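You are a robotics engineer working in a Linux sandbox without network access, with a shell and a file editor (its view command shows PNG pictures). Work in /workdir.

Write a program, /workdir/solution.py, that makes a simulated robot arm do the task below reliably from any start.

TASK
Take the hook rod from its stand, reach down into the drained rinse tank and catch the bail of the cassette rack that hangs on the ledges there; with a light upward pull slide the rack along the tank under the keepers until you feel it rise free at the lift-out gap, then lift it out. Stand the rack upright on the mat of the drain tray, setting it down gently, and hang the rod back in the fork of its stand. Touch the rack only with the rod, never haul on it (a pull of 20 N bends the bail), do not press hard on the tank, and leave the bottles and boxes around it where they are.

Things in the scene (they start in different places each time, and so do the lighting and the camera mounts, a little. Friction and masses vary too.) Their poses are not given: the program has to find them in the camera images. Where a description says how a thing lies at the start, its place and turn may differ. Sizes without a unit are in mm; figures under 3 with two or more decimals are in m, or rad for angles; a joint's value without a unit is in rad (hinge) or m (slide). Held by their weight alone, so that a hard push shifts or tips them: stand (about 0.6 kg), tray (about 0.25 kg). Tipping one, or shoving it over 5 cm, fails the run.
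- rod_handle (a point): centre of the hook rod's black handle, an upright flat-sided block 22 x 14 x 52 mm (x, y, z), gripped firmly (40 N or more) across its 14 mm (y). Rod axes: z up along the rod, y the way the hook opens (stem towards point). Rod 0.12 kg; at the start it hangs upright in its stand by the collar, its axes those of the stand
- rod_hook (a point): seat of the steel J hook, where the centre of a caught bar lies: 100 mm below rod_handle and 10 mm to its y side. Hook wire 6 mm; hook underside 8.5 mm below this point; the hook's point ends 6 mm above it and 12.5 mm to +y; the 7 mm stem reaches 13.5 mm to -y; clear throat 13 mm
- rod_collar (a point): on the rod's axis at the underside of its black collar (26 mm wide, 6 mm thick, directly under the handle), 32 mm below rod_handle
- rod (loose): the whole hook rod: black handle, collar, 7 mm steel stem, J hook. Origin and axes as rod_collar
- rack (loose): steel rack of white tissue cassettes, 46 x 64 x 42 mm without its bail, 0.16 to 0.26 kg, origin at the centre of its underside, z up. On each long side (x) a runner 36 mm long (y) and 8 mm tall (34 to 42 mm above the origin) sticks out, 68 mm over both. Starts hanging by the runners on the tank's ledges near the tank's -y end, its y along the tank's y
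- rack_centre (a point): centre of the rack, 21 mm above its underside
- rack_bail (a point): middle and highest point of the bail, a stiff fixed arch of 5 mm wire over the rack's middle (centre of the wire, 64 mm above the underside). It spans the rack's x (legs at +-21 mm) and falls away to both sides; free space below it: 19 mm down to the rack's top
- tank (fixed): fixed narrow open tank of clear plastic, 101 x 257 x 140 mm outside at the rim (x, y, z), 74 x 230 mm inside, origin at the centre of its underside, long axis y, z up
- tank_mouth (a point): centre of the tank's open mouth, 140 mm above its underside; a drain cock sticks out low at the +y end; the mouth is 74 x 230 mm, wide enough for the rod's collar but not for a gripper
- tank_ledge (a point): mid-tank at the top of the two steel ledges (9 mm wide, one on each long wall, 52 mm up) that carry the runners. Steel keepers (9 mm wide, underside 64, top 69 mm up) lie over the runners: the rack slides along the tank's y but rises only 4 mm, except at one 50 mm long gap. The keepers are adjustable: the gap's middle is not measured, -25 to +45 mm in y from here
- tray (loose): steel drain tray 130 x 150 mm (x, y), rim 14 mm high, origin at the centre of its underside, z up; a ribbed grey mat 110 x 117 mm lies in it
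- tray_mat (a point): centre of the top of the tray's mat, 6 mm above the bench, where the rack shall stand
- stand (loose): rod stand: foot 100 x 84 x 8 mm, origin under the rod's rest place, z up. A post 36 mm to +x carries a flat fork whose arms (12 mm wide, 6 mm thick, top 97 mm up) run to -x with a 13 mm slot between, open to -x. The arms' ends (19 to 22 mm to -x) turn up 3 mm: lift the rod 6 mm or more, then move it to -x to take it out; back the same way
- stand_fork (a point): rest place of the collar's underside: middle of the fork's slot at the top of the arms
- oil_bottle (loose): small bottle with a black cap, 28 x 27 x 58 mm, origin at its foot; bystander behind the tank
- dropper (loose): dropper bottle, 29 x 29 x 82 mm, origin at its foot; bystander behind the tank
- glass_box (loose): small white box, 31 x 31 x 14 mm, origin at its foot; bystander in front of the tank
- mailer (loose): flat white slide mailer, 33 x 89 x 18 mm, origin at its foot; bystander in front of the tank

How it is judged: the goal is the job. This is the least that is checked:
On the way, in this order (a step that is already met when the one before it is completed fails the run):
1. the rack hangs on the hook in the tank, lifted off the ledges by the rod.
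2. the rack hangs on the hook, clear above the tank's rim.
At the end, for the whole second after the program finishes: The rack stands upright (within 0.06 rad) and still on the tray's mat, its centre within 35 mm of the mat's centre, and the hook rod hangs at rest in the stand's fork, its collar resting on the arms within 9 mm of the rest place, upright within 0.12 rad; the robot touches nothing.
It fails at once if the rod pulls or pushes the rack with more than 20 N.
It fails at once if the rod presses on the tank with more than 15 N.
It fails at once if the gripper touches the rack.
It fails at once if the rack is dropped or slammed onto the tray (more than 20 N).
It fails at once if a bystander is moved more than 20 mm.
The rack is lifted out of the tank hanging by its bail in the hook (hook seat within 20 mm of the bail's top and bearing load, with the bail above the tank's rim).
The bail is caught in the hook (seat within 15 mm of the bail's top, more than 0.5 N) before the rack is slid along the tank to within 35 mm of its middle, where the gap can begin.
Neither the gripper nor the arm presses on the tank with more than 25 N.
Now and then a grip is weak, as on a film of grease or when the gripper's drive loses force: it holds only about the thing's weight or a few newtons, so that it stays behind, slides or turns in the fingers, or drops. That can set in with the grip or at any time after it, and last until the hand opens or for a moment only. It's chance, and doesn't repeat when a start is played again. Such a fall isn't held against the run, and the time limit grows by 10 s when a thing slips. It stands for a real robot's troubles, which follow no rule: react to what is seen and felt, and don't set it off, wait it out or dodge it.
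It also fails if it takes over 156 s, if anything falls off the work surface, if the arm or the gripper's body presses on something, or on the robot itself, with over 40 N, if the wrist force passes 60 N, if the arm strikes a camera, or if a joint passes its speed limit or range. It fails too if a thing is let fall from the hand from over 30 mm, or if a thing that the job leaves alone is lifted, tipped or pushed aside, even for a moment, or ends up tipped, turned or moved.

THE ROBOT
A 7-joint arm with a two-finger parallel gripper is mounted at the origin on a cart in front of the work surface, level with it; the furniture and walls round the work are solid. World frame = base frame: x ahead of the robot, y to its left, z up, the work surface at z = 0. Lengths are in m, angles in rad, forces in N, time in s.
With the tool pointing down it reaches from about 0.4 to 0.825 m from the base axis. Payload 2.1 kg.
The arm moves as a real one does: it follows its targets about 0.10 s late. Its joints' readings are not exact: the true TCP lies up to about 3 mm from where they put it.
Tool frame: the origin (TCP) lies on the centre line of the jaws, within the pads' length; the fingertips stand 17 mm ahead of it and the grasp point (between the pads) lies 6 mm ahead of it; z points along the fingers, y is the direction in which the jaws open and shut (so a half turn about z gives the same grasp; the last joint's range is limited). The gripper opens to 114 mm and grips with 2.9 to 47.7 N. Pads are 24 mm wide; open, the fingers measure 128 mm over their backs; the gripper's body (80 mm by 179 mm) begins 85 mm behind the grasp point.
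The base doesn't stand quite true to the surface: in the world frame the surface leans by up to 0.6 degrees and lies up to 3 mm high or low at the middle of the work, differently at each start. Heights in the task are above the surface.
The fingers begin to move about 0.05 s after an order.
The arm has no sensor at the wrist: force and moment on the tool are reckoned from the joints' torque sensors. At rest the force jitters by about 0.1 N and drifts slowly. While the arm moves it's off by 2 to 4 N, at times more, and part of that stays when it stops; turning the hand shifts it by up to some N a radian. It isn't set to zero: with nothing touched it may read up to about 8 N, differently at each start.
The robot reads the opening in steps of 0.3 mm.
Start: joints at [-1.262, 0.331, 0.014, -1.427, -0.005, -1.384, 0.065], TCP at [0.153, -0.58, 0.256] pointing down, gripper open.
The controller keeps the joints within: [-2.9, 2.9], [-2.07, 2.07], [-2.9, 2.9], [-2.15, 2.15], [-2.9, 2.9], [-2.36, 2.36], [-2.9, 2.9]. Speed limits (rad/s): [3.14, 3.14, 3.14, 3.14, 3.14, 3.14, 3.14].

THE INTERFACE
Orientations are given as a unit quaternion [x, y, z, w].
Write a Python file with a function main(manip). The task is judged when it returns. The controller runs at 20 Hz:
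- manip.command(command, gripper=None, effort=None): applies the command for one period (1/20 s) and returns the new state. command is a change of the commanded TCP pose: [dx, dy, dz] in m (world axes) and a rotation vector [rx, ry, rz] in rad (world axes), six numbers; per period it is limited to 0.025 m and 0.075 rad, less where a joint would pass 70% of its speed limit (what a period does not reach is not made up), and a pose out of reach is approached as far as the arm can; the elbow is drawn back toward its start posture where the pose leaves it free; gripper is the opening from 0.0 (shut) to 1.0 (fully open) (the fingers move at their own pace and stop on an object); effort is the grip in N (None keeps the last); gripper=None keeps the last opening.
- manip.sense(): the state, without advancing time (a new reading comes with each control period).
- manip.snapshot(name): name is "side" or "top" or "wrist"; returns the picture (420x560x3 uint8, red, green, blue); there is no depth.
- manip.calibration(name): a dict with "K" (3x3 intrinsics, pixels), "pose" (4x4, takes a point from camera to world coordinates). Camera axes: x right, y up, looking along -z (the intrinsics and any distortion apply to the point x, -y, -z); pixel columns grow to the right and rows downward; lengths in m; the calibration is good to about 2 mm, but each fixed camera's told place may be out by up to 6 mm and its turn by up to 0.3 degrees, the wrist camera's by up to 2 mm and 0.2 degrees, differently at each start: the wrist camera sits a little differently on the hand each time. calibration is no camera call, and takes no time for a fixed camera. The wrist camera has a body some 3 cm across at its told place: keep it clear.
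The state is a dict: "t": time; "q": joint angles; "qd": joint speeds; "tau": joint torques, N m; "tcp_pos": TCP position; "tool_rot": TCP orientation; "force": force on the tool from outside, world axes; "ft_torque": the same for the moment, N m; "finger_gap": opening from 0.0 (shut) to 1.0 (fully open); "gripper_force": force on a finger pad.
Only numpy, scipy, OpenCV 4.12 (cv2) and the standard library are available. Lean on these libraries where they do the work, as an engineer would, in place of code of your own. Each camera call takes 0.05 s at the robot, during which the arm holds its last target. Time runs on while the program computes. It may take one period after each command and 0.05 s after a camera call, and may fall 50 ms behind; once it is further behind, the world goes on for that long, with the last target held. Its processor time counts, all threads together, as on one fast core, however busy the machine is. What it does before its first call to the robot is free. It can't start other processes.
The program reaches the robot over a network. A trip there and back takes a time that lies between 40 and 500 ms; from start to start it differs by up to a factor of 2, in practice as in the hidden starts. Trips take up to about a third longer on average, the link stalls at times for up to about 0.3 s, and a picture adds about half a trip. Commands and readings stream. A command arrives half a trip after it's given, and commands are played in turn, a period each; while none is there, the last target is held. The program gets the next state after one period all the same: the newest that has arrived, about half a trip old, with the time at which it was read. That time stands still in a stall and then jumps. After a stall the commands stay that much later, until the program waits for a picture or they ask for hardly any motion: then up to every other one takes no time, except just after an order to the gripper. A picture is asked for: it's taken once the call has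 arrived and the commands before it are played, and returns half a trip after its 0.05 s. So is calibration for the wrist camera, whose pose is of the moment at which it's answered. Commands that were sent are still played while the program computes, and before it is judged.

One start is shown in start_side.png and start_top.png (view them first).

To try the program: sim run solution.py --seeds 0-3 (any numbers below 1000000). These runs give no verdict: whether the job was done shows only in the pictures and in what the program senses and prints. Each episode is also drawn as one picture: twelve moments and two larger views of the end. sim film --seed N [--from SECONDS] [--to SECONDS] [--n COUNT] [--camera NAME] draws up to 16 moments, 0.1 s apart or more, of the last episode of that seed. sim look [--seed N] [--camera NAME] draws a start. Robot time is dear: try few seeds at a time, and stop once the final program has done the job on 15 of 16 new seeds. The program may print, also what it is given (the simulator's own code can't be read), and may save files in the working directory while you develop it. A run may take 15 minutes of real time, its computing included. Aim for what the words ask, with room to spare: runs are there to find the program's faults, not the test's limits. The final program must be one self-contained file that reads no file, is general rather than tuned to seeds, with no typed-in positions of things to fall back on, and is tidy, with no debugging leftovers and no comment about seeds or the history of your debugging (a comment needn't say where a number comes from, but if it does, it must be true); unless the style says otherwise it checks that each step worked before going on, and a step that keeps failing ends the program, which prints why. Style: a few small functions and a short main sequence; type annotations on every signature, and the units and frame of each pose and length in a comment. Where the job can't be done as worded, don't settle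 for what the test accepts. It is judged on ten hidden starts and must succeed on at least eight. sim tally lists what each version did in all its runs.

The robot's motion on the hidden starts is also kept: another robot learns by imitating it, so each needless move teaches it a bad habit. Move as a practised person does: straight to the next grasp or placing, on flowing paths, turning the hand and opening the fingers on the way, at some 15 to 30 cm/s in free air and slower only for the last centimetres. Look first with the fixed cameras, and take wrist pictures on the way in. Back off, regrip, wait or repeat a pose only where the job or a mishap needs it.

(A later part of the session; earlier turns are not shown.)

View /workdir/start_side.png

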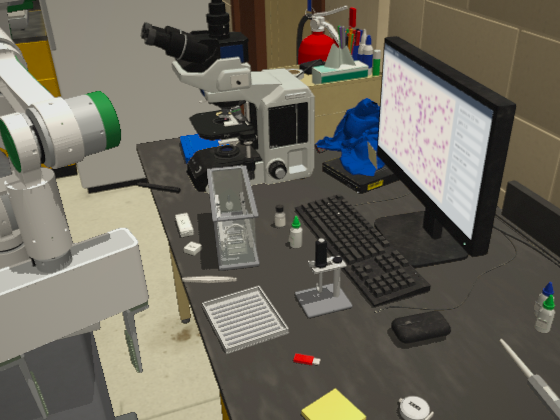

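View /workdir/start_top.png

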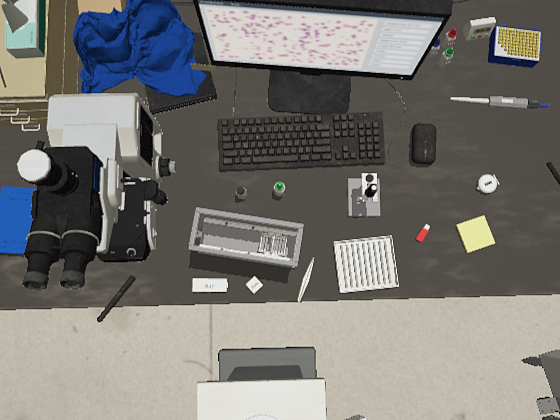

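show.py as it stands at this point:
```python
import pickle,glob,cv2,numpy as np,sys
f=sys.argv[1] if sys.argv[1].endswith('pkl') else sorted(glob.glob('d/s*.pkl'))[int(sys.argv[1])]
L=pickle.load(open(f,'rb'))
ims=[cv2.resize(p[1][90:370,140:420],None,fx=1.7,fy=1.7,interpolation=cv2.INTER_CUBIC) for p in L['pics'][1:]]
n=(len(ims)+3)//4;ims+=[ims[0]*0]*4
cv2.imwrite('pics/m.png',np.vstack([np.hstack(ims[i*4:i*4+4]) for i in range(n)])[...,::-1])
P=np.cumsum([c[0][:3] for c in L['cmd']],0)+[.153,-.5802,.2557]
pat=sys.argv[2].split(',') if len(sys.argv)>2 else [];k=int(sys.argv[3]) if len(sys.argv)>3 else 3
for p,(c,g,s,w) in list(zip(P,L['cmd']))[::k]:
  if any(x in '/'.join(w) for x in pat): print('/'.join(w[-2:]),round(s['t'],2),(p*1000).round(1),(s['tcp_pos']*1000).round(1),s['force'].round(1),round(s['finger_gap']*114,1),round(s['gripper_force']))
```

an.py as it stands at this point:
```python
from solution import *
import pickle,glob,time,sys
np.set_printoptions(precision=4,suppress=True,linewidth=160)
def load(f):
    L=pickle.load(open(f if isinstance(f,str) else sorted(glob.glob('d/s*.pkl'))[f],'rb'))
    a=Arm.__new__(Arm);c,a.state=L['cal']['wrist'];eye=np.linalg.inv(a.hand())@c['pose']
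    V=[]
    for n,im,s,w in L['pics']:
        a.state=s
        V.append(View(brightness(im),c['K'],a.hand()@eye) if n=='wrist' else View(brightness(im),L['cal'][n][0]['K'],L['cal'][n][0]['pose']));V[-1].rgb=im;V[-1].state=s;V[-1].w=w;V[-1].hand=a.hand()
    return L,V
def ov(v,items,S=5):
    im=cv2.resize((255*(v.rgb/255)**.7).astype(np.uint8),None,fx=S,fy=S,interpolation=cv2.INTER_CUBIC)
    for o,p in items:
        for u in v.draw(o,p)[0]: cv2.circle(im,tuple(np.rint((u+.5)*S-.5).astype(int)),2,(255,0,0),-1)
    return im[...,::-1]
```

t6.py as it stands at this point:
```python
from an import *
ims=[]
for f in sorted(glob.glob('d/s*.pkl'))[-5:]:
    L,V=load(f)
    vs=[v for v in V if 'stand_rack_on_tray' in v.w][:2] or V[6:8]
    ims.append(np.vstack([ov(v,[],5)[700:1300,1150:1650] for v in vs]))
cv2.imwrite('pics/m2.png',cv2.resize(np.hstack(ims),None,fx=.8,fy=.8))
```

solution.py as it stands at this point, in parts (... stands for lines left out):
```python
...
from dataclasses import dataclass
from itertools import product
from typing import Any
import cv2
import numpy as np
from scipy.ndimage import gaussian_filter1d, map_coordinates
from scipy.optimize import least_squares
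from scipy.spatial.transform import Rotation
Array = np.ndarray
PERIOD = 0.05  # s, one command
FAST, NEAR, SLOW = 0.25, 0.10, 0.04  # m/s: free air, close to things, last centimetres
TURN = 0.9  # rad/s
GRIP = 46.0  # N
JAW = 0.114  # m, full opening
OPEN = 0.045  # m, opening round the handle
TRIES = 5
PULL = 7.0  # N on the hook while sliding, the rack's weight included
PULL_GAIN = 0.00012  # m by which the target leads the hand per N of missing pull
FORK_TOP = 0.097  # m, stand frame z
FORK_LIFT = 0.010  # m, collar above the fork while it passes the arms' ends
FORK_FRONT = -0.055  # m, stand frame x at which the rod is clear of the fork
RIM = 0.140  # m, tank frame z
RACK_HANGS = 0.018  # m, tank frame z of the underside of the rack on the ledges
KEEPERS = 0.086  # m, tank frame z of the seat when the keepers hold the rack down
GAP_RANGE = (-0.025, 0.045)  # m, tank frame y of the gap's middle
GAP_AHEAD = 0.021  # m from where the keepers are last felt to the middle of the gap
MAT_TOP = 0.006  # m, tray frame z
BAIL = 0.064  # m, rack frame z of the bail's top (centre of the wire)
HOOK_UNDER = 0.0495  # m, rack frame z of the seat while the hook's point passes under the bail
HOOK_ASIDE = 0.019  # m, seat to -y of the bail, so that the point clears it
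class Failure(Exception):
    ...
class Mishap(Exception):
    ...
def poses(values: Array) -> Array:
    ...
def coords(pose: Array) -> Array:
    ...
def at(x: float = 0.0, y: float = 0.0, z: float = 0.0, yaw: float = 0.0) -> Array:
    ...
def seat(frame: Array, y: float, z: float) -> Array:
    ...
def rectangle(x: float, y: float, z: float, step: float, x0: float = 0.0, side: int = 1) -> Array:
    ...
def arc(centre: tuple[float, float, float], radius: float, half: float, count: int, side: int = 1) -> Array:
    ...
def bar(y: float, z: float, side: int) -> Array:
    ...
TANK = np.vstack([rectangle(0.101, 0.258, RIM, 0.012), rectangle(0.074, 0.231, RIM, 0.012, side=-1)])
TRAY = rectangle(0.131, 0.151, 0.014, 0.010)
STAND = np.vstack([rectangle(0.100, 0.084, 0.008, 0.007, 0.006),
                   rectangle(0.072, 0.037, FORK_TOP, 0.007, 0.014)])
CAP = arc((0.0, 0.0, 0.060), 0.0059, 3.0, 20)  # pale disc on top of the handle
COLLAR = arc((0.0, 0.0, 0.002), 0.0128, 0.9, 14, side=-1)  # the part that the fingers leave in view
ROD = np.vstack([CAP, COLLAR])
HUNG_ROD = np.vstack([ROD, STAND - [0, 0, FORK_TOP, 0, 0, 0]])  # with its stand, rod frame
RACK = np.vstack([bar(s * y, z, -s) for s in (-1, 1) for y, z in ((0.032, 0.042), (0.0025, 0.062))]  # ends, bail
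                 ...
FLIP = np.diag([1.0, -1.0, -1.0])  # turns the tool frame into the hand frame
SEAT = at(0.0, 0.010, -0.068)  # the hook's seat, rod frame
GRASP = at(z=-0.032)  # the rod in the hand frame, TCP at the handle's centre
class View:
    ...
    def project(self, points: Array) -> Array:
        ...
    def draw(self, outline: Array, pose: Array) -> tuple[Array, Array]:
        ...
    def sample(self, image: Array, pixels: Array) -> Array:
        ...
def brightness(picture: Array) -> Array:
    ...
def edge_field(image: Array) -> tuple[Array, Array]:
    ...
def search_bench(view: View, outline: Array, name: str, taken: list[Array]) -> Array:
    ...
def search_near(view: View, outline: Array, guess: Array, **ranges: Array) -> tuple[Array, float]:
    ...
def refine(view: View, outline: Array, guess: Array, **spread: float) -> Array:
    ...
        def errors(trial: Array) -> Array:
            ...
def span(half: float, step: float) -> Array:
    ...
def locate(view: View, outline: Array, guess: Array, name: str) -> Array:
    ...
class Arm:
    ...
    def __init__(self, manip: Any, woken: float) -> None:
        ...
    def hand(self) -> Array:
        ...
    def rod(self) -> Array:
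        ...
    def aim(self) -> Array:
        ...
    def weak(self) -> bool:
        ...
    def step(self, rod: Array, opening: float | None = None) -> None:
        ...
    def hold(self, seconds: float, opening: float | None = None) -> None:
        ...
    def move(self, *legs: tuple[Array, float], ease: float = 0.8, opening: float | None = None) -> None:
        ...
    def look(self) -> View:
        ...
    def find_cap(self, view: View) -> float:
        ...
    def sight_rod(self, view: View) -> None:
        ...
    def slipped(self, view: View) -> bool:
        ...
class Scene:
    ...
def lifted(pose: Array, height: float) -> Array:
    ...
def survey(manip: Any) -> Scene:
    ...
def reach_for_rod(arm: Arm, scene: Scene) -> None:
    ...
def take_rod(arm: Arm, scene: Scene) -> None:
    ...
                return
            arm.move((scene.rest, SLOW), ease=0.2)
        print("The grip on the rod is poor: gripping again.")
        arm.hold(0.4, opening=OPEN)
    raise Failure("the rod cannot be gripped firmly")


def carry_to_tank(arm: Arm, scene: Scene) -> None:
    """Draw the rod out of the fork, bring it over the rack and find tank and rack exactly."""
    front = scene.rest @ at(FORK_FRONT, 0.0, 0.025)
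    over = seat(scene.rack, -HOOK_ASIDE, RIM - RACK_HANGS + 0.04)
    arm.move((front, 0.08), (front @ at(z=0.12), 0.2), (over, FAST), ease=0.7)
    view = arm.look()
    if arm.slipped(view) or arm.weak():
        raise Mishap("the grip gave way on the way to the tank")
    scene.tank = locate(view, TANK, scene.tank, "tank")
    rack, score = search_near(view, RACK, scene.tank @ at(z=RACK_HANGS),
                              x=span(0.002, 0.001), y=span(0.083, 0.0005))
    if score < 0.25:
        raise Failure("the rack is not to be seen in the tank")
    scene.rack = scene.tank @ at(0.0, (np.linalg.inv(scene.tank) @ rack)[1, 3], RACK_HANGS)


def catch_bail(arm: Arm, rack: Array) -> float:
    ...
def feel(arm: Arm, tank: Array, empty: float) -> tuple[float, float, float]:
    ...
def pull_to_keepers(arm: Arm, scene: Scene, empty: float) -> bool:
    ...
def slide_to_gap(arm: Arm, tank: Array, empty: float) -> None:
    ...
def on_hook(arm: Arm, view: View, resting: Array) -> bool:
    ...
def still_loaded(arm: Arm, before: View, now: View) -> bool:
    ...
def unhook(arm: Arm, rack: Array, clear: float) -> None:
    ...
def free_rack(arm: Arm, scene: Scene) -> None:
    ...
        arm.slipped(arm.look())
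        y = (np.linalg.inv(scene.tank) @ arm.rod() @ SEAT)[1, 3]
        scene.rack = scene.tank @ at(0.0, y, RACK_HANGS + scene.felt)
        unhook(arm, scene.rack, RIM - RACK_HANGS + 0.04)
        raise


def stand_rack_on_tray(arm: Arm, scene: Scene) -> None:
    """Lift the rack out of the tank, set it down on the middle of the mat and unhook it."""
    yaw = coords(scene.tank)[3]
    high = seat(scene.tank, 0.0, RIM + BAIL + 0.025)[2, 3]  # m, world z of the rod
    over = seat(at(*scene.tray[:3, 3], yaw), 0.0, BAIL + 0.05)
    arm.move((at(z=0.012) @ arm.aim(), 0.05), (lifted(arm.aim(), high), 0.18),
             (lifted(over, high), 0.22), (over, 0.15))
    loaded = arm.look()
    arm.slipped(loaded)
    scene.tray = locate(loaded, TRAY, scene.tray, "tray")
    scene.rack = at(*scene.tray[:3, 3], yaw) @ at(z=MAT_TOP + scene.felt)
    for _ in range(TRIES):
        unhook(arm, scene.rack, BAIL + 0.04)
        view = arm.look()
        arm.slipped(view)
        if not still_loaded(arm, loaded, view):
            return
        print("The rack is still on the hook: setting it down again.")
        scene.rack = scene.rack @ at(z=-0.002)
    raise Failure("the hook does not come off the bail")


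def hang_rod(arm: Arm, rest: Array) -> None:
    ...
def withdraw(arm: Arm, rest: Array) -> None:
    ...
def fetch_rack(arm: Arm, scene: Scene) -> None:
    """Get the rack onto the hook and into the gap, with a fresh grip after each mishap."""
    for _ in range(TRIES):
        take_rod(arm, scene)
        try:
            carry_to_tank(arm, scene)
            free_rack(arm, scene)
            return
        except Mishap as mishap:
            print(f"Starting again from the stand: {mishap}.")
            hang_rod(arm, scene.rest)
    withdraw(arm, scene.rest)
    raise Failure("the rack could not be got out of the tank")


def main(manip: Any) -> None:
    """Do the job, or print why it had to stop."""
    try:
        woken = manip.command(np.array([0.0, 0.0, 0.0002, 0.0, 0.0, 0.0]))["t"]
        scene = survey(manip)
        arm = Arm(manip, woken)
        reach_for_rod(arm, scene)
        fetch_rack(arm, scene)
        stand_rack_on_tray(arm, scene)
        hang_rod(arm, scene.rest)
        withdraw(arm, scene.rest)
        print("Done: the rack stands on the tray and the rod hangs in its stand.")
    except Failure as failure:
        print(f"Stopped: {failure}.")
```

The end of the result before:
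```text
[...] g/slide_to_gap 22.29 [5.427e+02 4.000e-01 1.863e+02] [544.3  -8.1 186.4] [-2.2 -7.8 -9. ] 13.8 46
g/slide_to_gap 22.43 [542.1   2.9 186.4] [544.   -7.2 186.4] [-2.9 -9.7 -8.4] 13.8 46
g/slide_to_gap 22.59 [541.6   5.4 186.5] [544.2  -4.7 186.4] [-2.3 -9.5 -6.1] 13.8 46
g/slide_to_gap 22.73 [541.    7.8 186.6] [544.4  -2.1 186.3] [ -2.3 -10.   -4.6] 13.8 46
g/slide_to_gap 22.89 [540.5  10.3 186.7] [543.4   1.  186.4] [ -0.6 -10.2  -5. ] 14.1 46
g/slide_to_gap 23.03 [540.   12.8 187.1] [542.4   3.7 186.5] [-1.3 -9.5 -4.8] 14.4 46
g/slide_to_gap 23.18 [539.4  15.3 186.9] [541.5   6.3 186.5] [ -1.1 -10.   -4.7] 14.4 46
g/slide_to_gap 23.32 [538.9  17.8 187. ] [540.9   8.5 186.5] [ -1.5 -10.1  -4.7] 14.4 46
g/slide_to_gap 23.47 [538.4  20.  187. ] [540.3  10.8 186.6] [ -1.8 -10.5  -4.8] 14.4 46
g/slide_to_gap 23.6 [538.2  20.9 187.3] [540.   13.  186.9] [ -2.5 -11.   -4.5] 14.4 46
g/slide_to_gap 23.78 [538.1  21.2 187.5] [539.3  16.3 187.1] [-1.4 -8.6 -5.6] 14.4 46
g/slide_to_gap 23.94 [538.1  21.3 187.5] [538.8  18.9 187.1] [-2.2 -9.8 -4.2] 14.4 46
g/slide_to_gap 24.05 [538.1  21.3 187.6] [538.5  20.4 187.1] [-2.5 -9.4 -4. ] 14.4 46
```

```bash
cd /workdir && sim run dev.py --seeds 19;  python3 show.py -1 slide_to_gap,free_rack/move,free_rack/look,unhook 5 | head -70
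```

```text
seed 19: ran (85.88 s, 0.99 s of it while the program computed)
  peaks (forces smoothed over 0.04 s; joint_speed as a share of its limit): {'wrist_N': 14.49, 'joint_speed': 0.26}
  printed:
    inject at 24.725
    Starting again from the stand: the grip gave way in the tank.
    Done: the rack stands on the tray and the rod hangs in its stand.
    surv:0.19 y=-52.0 loca:0.60 [ 591.8 -340.5   95.5  246.2] sigh:0.84 slip:0.91 slip:0.90 loca:0.43 [ 443.9   87.    -2.7 -168.5] carr:0.38 y=-53.5 keepers True felt 1.4 empty 0.7 delay 0.73 gap at -25.4 slip:0.90 slip:0.84 slip:0.85 d-3.8 SLIP [-0.2 -0.  -3.8 -0.   4.  -0. ] slip:0.90 slip:0.88 sigh:0.84 slip:0.90 slip:0.89 loca:0.53 [ 443.    86.7   -2.7 -171.2] carr:0.40 y=-24.0 keepers True felt 4.0 empty 1.2 delay 0.73 gap at 27.2 slip:0.91 slip:0.91 loca:0.79 [ 423.5 -299.3   -1.    76.6] slip:0.89 slip:0.88 with:0.83
    weak [40.7, 40.8, 40.8] [41.2] 11
    /workdir/d/s1799216189.97_31799_6737.pkl
seed 19 drawn, picture: /workdir/pics/film_31_19.png
1 run
g/slide_to_gap 24.09 [433.4  24.6 184.9] [433.1  24.4 184.7] [-0.5 -2.8 -7. ] 13.8 46
g/slide_to_gap 24.35 [433.9  27.8 184.7] [433.   24.4 184.8] [ 0.1 -2.7 -8.4] 13.8 46
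g/slide_to_gap 24.57 [434.6  31.5 184.6] [433.   24.4 184.8] [ 0.1 -2.5 -9.4] 13.8 46
g/slide_to_gap 24.82 [435.2  35.2 184.6] [433.   24.5 184.8] [ 0.  -2.6 -9.3] 13.8 46
g/slide_to_gap 25.03 [435.8  38.9 185. ] [433.2  25.3 184.8] [-1.4 -2.7 -5.6] 13.8 46
g/slide_to_gap 25.33 [436.4  42.6 185.1] [434.6  33.7 185.3] [-2.2 -4.8 -2.7] 14.4 46
g/slide_to_gap 25.58 [437.1  46.3 186.1] [436.2  38.5 185.2] [-4.5 -3.2 -0.5] 14.1 46
g/slide_to_gap 25.81 [437.7  50.  186.1] [436.7  40.  185.2] [-3.2 -4.4 -0.7] 14.1 46
g/slide_to_gap 26.1 [438.   51.8 186. ] [436.7  42.9 185.4] [-3.  -4.1 -1.2] 14.1 46
g/slide_to_gap 26.34 [438.1  52.1 186.3] [437.   46.7 185.7] [-2.1 -5.1 -2.7] 14.1 46
g/slide_to_gap 26.54 [438.1  52.1 186.4] [437.3  49.7 185.7] [-3.  -4.4 -2.1] 14.1 46
g/slide_to_gap 26.85 [438.1  52.1 186.7] [437.7  52.2 185.9] [-1.6 -4.  -1.6] 14.1 46
g/slide_to_gap 27.06 [438.1  52.1 186.7] [437.8  52.7 186. ] [-2.5 -4.4 -2.5] 14.4 46
g/slide_to_gap 27.32 [438.1  52.1 186.7] [437.8  52.3 186. ] [-2.7 -4.  -3.3] 14.1 46
g/slide_to_gap 27.54 [438.1  52.1 186.8] [438.1  52.2 186.4] [-2.4 -2.9 -4.3] 14.1 46
g/slide_to_gap 27.79 [438.1  52.1 187. ] [438.2  52.2 186.5] [-2.  -2.4 -4.6] 14.1 46
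g/slide_to_gap 28.1 [438.1  52.1 187.5] [438.2  52.2 186.6] [-2.8 -2.3 -3.5] 14.1 46
g/slide_to_gap 28.34 [438.1  52.1 187.4] [438.3  52.2 186.7] [-3.1 -2.9 -3.6] 14.1 46
g/slide_to_gap 28.6 [438.1  52.1 187.8] [438.4  52.2 187.1] [-2.6 -2.9 -3.7] 14.1 46
g/slide_to_gap 28.85 [438.1  52.1 188. ] [438.3  52.2 187.2] [-3.  -2.9 -4.1] 14.1 46
g/slide_to_gap 29.1 [438.1  52.1 188.1] [438.1  52.1 187.5] [-2.6 -3.4 -4.1] 14.1 46
g/slide_to_gap 29.34 [438.1  52.1 188.4] [438.   52.1 187.7] [-1.9 -3.  -4.5] 14.1 46
g/slide_to_gap 29.59 [438.1  52.1 188.3] [438.   52.1 187.7] [-1.5 -2.8 -4.6] 14.1 46
slide_to_gap/move 29.85 [438.1  52.1 189. ] [438.   52.1 187.9] [-1.6 -2.8 -4.2] 14.1 46
free_rack/move 31.02 [438.1  52.1 188. ] [438.1  52.1 188.6] [-2.3 -4.1 -4.5] 14.1 46
look/hold 31.26 [438.1  52.1 186. ] [438.1  52.1 188.8] [-2.  -3.5 -5.2] 14.1 46
unhook/move 32.39 [438.2  52.6 185. ] [439.2  52.5 186. ] [-2.  -3.  -1.1] 14.1 46
unhook/move 32.64 [438.3  53.1 179.4] [439.3  52.5 185.8] [-3.6 -3.3 -0.9] 14.1 46
unhook/move 32.9 [438.3  53.1 173.2] [439.1  52.4 185.6] [-3.7 -2.7 -0.2] 14.1 46
unhook/move 33.12 [437.6  49.3 170.2] [439.2  53.1 183.4] [-2.7 -3.5  2.5] 14.1 46
unhook/move 33.39 [436.4  41.9 170.2] [438.6  53.3 176.3] [-2.8 -1.4  2. ] 14.1 46
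unhook/move 33.64 [435.2  35.2 172.7] [438.1  52.3 170.8] [-2.2 -2.9  2.6] 14.1 46
unhook/move 33.9 [434.8  32.4 182.8] [436.9  46.6 169.2] [-2.  -1.   0.8] 14.1 46
unhook/move 34.14 [434.8  32.4 205.9] [436.1  39.1 169.8] [-1.5 -2.1  1.4] 14.1 46
unhook/move 34.39 [434.8  32.4 242.9] [432.7  33.  173.7] [-1.6 -2.6  0.1] 14.1 46
unhook/move 34.62 [434.8  32.4 276.4] [433.8  31.8 187.9] [-2.3 -1.9 -0.8] 14.1 46
g/slide_to_gap 60.51 [437.7  55.9 187.3] [436.9  53.3 187.3] [-0.3 -1.8 -7.3] 13.8 46
g/slide_to_gap 60.75 [438.4  59.6 187.2] [436.9  53.3 187.4] [-0.2 -1.8 -8.2] 13.8 46
g/slide_to_gap 61.0 [439.   63.3 187.2] [436.9  53.4 187.4] [ 0.2 -2.4 -9. ] 13.8 46
g/slide_to_gap 61.23 [439.7  67.  187. ] [437.   53.9 187.5] [  0.6  -4.1 -11.2] 13.8 46
g/slide_to_gap 61.48 [440.3  70.7 186.9] [437.2  55.  187.6] [ -1.6  -6.6 -11.2] 13.8 46
g/slide_to_gap 61.73 [440.9  74.4 187.3] [437.9  64.8 187.5] [-4.3 -5.5 -8.3] 13.8 46
g/slide_to_gap 61.97 [441.6  78.1 187.5] [439.3  66.6 187.4] [-3.9 -5.5 -6.9] 13.8 46
g/slide_to_gap 62.26 [442.2  81.8 187.4] [440.8  70.8 187.4] [-3.8 -5.3 -6.5] 13.8 46
g/slide_to_gap 62.46 [442.8  85.5 187.5] [441.3  73.6 187.4] [-2.3 -6.6 -7.3] 13.8 46
g/slide_to_gap 62.76 [443.5  89.2 187.6] [441.7  78.  187.4] [-2.7 -4.6 -5.5] 13.8 46
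g/slide_to_gap 62.98 [444.1  92.9 187.8] [442.4  81.4 187.5] [-4.7 -6.1 -4.3] 13.8 46
g/slide_to_gap 63.25 [444.8  96.6 188.8] [443.5  89.2 188.3] [-2.4 -4.  -1.4] 13.8 46
g/slide_to_gap 63.49 [445.4 100.3 188.7] [444.1  90.9 187.8] [-2.4 -2.4 -0.4] 13.8 46
g/slide_to_gap 63.76 [445.9 103.1 188.6] [444.3  93.3 187.8] [-2.6 -3.1 -0. ] 13.8 46
g/slide_to_gap 64.01 [446.  103.6 189. ] [444.8  96.1 188.6] [-3.2 -4.  -1.1] 13.8 46
g/slide_to_gap 64.23 [446.  103.7 189.7] [446.5  99.2 188.7] [-2.6 -3.4 -1.6] 13.8 46
g/slide_to_gap 64.49 [446.  103.7 189.2] [446.3 102.9 188.5] [-2.5 -3.4 -0.8] 13.8 46
g/slide_to_gap 64.75 [446.  103.7 189.4] [446.1 104.2 188.8] [-1.7 -3.8 -2.3] 13.8 46
g/slide_to_gap 64.96 [446.  103.7 190.3] [446.  104.4 189.4] [-1.  -4.3 -3.4] 13.8 46
g/slide_to_gap 65.25 [446.  103.7 190.2] [446.  103.6 189.5] [-1.1 -3.1 -3. ] 13.8 46
g/slide_to_gap 65.49 [446.  103.7 190.2] [445.9 103.7 189.3] [-1.5 -2.6 -2.1] 13.8 46
g/slide_to_gap 65.75 [446.  103.7 190.8] [446.  103.6 189.8] [-0.9 -2.1 -2.3] 13.8 46
g/slide_to_gap 66.01 [446.  103.7 191.2] [446.  103.8 190. ] [-1.2 -2.  -1.6] 13.8 46
g/slide_to_gap 66.26 [446.  103.7 191.4] [445.9 103.6 190.2] [-1.1 -2.8 -1.5] 13.8 46
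slide_to_gap/move 66.49 [446.  103.7 191.7] [446.  103.8 190.7] [-1.1 -2.6 -1.7] 13.8 46
unhook/move 73.2 [ 428.4 -302.4  214.1] [ 428.4 -302.4  213.8] [-2.8 -3.9 -2.4] 13.8 46
unhook/move 73.46 [ 426.2 -304.6  204.5] [ 428.4 -302.5  214. ] [-3.3 -4.3 -3.2] 13.8 46
unhook/move 73.7 [ 422.5 -308.5  187.2] [ 428.4 -302.5  214. ] [-3.3 -4.5 -2.9] 13.8 46
unhook/move 73.92 [ 421.9 -309.2  179.1] [ 428.1 -302.4  213.1] [-2.5 -3.1 -1.6] 13.8 46
unhook/move 74.17 [ 421.9 -309.2  172.8] [ 425.2 -305.8  201.6] [-0.7 -3.   0.5] 13.8 46
unhook/move 74.45 [ 421.9 -309.2  166.6] [ 421.7 -309.2  183.6] [-3.4 -2.2  0.4] 13.8 46
unhook/move 74.71 [ 421.9 -309.5  160.5] [ 422.  -309.1  176.4] [-2.  -1.4 -1. ] 13.8 46
unhook/move 74.96 [ 421.  -314.6  158.7] [ 421.9 -309.2  170.1] [-1.9 -3.9 -0.3] 13.8 46
unhook/move 75.2 [ 419.7 -322.   158.9] [ 422.3 -309.6  164.7] [-2.6 -3.   1.9] 13.8 46
```

```bash
cd /workdir && cat > t16.py <<'E'
from an import *
def match(v0,now):
    column,row=np.rint(now.project((now.hand@GRASP@SEAT@at(0.006,0.0,-0.028))[:3,3])).astype(int)
    details=[view.image-cv2.GaussianBlur(view.image,(0,0),2.0) for view in (v0,now)]
    old,new=(d/(np.abs(d)+0.04) for d in details)
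    return cv2.matchTemplate(new[row-20:row+16,column-37:column+37],old[row-16:row+12,column-32:column+32],cv2.TM_CCOEFF_NORMED).max()
ims=[]
for f in sorted(glob.glob('d/s*.pkl'))[8:]:
    L,V=load(f)
    i=[k for k,v in enumerate(V) if 'stand_rack_on_tray' in v.w][0];g,l,u=V[i-1],V[i],V[i+1];h=V[i+2]
    t0=search_bench(V[0],TANK,'',[]);tr=locate(l,TRAY,search_bench(V[0],TRAY,'',[t0]),'')
    yaw=coords(l.hand)[3]
    def sc(v,p,r=.005): return search_near(v,RACK,p,x=span(r,.001),y=span(r,.001),yaw=span(.12,.04))
    hang=lambda v: at(*(v.hand@GRASP@SEAT)[:3,3],coords(v.hand)[3])@at(z=-BAIL)
    rk=at(*tr[:3,3],yaw)@at(z=MAT_TOP)
    p,s=sc(u,rk,.008)
    print(f[-14:-4],'match gap-loaded %.2f gap-unhooked %.2f gap-empty %.2f l-u %.2f| hang: loaded %.2f unhooked %.2f empty %.2f | stands %.2f'%(match(g,l),match(g,u),match(g,h),match(l,u),sc(l,hang(l))[1],sc(u,hang(u))[1],sc(h,hang(h))[1],s),(coords(np.linalg.inv(rk)@p)[:4]*1e3).round(), 'decoy %.2f'%sc(u,rk@at(.0,.06),.008)[1])
    ims.append(np.hstack([ov(l,[],3)[330:750,660:1020],ov(u,[(RACK,p)],3)[330:750,660:1020]]))
cv2.imwrite('pics/m2.png',np.vstack([np.hstack(ims[i*2:i*2+2]) for i in range(3)]))
E
python3 t16.py
```

View /workdir/pics/m2.png

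```text
32129_6322 match gap-loaded 0.52 gap-unhooked 0.13 gap-empty 0.17 l-u 0.12| hang: loaded 0.26 unhooked 0.16 empty 0.11 | stands 0.34 [-0.  6.  0.  0.] decoy 0.15
32482_4338 match gap-loaded 0.51 gap-unhooked 0.11 gap-empty 0.28 l-u 0.07| hang: loaded 0.22 unhooked 0.15 empty 0.11 | stands 0.33 [-0.  6.  0. -0.] decoy 0.17
33897_7221 match gap-loaded 0.78 gap-unhooked 0.31 gap-empty 0.12 l-u 0.36| hang: loaded 0.37 unhooked 0.17 empty 0.13 | stands 0.36 [-0. -1.  0. 40.] decoy 0.12
33921_5178 match gap-loaded 0.59 gap-unhooked 0.14 gap-empty 0.08 l-u 0.11| hang: loaded 0.03 unhooked 0.10 empty 0.05 | stands 0.37 [-3. -1.  0.  0.] decoy 0.22
34334_6014 match gap-loaded 0.36 gap-unhooked 0.19 gap-empty 0.19 l-u 0.18| hang: loaded 0.19 unhooked 0.15 empty 0.10 | stands 0.26 [1. 0. 0. 0.] decoy 0.22
31626_5192 match gap-loaded 0.67 gap-unhooked 0.10 gap-empty 0.24 l-u 0.14| hang: loaded 0.26 unhooked 0.16 empty 0.15 | stands 0.37 [2. 0. 0. 0.] decoy 0.13
31653_4792 match gap-loaded 0.35 gap-unhooked 0.14 gap-empty 0.29 l-u 0.17| hang: loaded 0.29 unhooked 0.14 empty 0.11 | stands 0.40 [2. 0. 0. 0.] decoy 0.17
32817_5073 match gap-loaded 0.66 gap-unhooked 0.20 gap-empty 0.08 l-u 0.23| hang: loaded 0.34 unhooked 0.17 empty 0.14 | stands 0.37 [-0.  6.  0. 80.] decoy 0.13
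35294_6888 match gap-loaded 0.67 gap-unhooked 0.11 gap-empty 0.41 l-u 0.19| hang: loaded 0.23 unhooked 0.20 empty 0.13 | stands 0.25 [  3.   0.   0. -40.] decoy 0.12
31434_5003 match gap-loaded 0.58 gap-unhooked 0.15 gap-empty 0.22 l-u 0.16| hang: loaded 0.24 unhooked 0.18 empty 0.12 | stands 0.33 [4. 7. 0. 0.] decoy 0.13
32066_5005 match gap-loaded 0.65 gap-unhooked 0.15 gap-empty 0.31 l-u 0.14| hang: loaded 0.36 unhooked 0.17 empty 0.10 | stands 0.34 [  2.  -7.   0. -40.] decoy 0.14
32204_7725 match gap-loaded 0.23 gap-unhooked 0.29 gap-empty 0.13 l-u 0.10| hang: loaded 0.17 unhooked 0.14 empty 0.10 | stands 0.40 [5. 0. 0. 0.] decoy 0.15
33861_5393 match gap-loaded 0.81 gap-unhooked 0.19 gap-empty 0.28 l-u 0.24| hang: loaded 0.45 unhooked 0.20 empty 0.09 | stands 0.41 [3. 0. 0. 0.] decoy 0.14
30374_6530 match gap-loaded 0.29 gap-unhooked 0.17 gap-empty 0.20 l-u 0.15| hang: loaded 0.20 unhooked 0.17 empty 0.07 | stands 0.31 [4. 0. 0. 0.] decoy 0.11
31799_6737 match gap-loaded 0.58 gap-unhooked 0.09 gap-empty 0.28 l-u 0.19| hang: loaded 0.15 unhooked 0.16 empty 0.10 | stands 0.36 [ 4. -1.  0. 40.] decoy 0.09
34262_3554 match gap-loaded 0.30 gap-unhooked 0.13 gap-empty 0.21 l-u 0.14| hang: loaded 0.28 unhooked 0.17 empty 0.10 | stands 0.40 [ 2.  1.  0. 40.] decoy 0.18
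31799_6737 match gap-loaded 0.66 gap-unhooked 0.12 gap-empty 0.28 l-u 0.19| hang: loaded 0.16 unhooked 0.17 empty 0.09 | stands 0.37 [ 2.  1.  0. 40.] decoy 0.12
```

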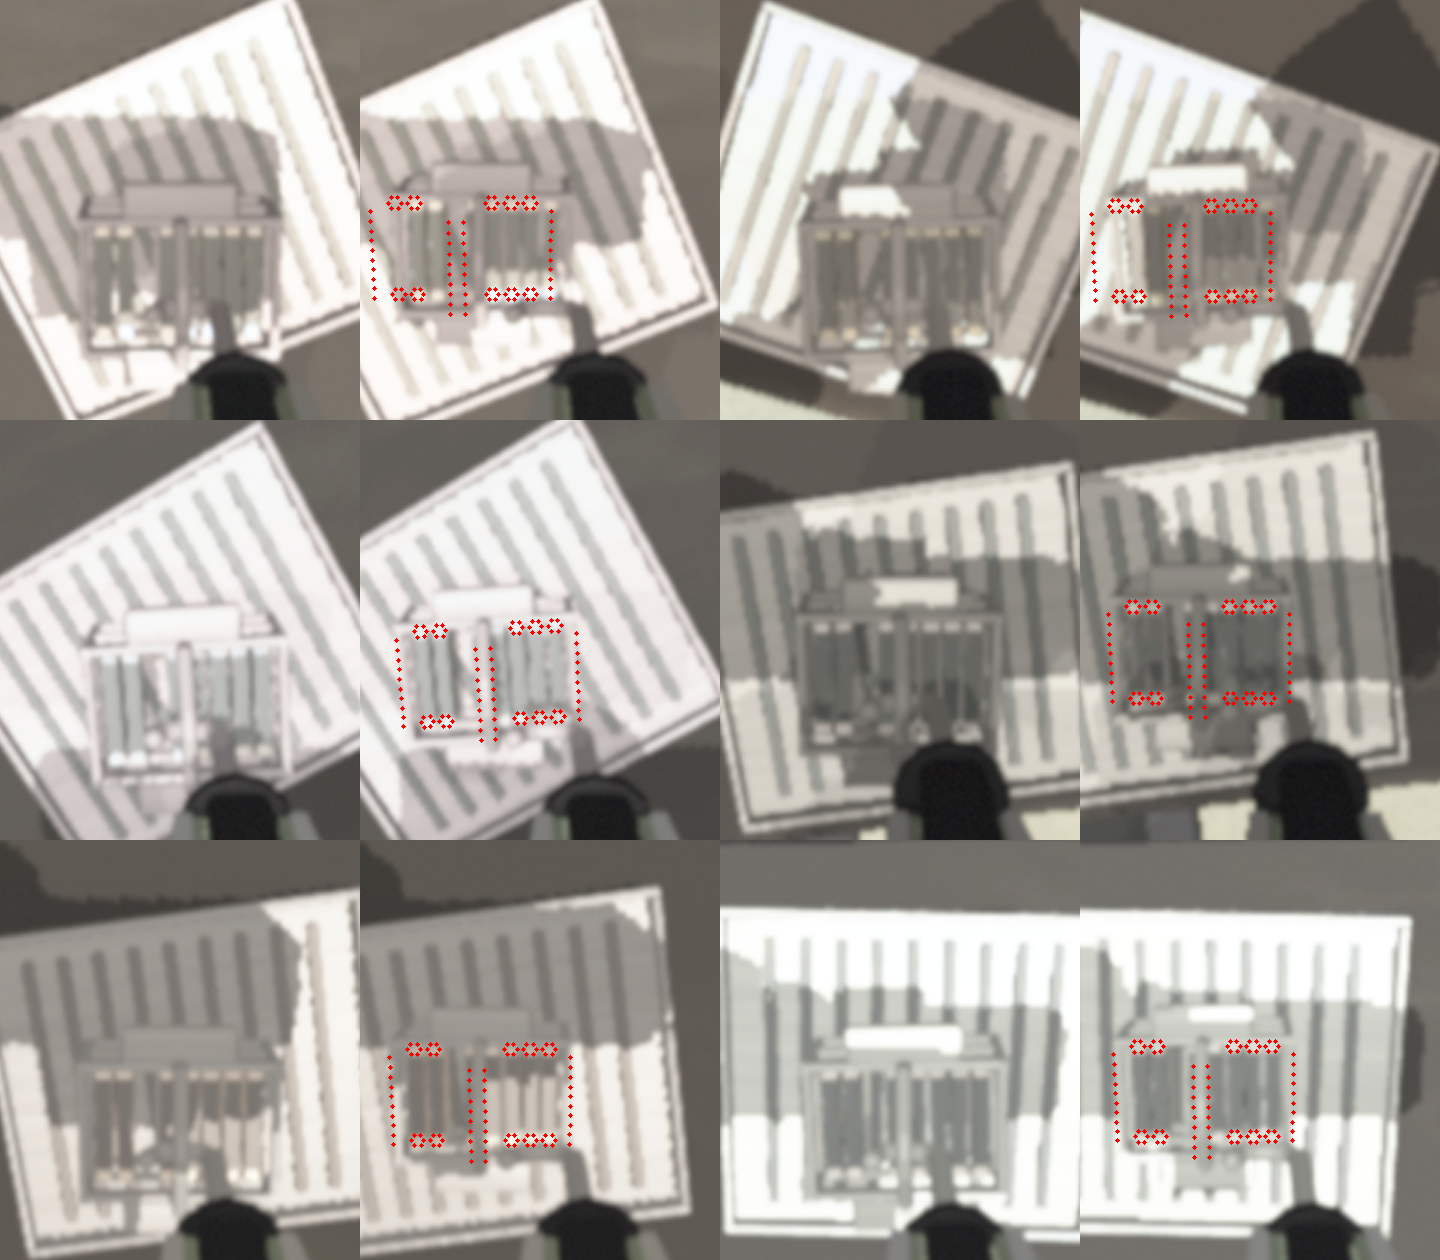

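```bash
cd /workdir && cat > t17.py <<'E'
from an import *
ims=[]
O=RACK-[0,0,BAIL,0,0,0]
for f in sorted(glob.glob('d/s*.pkl'))[4:]:
    L,V=load(f)
    a=Arm.__new__(Arm);c,a.state=L['cal']['wrist'];a.eye=np.linalg.inv(a.hand())@c['pose'];a.held=GRASP
    i=[k for k,v in enumerate(V) if 'stand_rack_on_tray' in v.w][0]
    tk=[v for v in V[:i] if 'take_rod' in v.w][-2];a.state=tk.state;a.sight_rod(tk)
    for v in V[1:]: v.camera=v.hand@a.eye
    g,l,u=V[i-1],V[i],V[i+1];h=[v for v in V if 'hang_rod' in v.w][-1];e=[v for v in V if 'carry_to_tank' in v.w][-1]
    hang=lambda v: at(*(v.hand@GRASP@SEAT)[:3,3],coords(v.hand)[3])
    def sc(v):
        return search_near(v,O,hang(v),x=span(.010,.001),y=span(.004,.001),yaw=span(.12,.04))
    t=time.process_time();p,s=sc(l);t=time.process_time()-t
    print(f[-14:-4],'loaded %.2f gap %.2f | unhooked %.2f empty %.2f %.2f'%(s,sc(g)[1],sc(u)[1],sc(h)[1],sc(e)[1]),(coords(np.linalg.inv(hang(l))@p)*1e3).round(),round(t,2))
    ims.append(ov(l,[(O,p)],3)[400:750,660:1020])
cv2.imwrite('pics/m2.png',np.vstack([np.hstack(ims[i*5:i*5+5]) for i in range(4)]))
E
python3 t17.py
```

View /workdir/pics/m2.png

```text
Traceback (most recent call last):
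  File "/workdir/t17.py", line 10, in <module>
    g,l,u=V[i-1],V[i],V[i+1];h=[v for v in V if 'hang_rod' in v.w][-1];e=[v for v in V if 'carry_to_tank' in v.w][-1]
                               ~~~~~~~~~~~~~~~~~~~~~~~~~~~~~~~~~~~^^^^
IndexError: list index out of range
```

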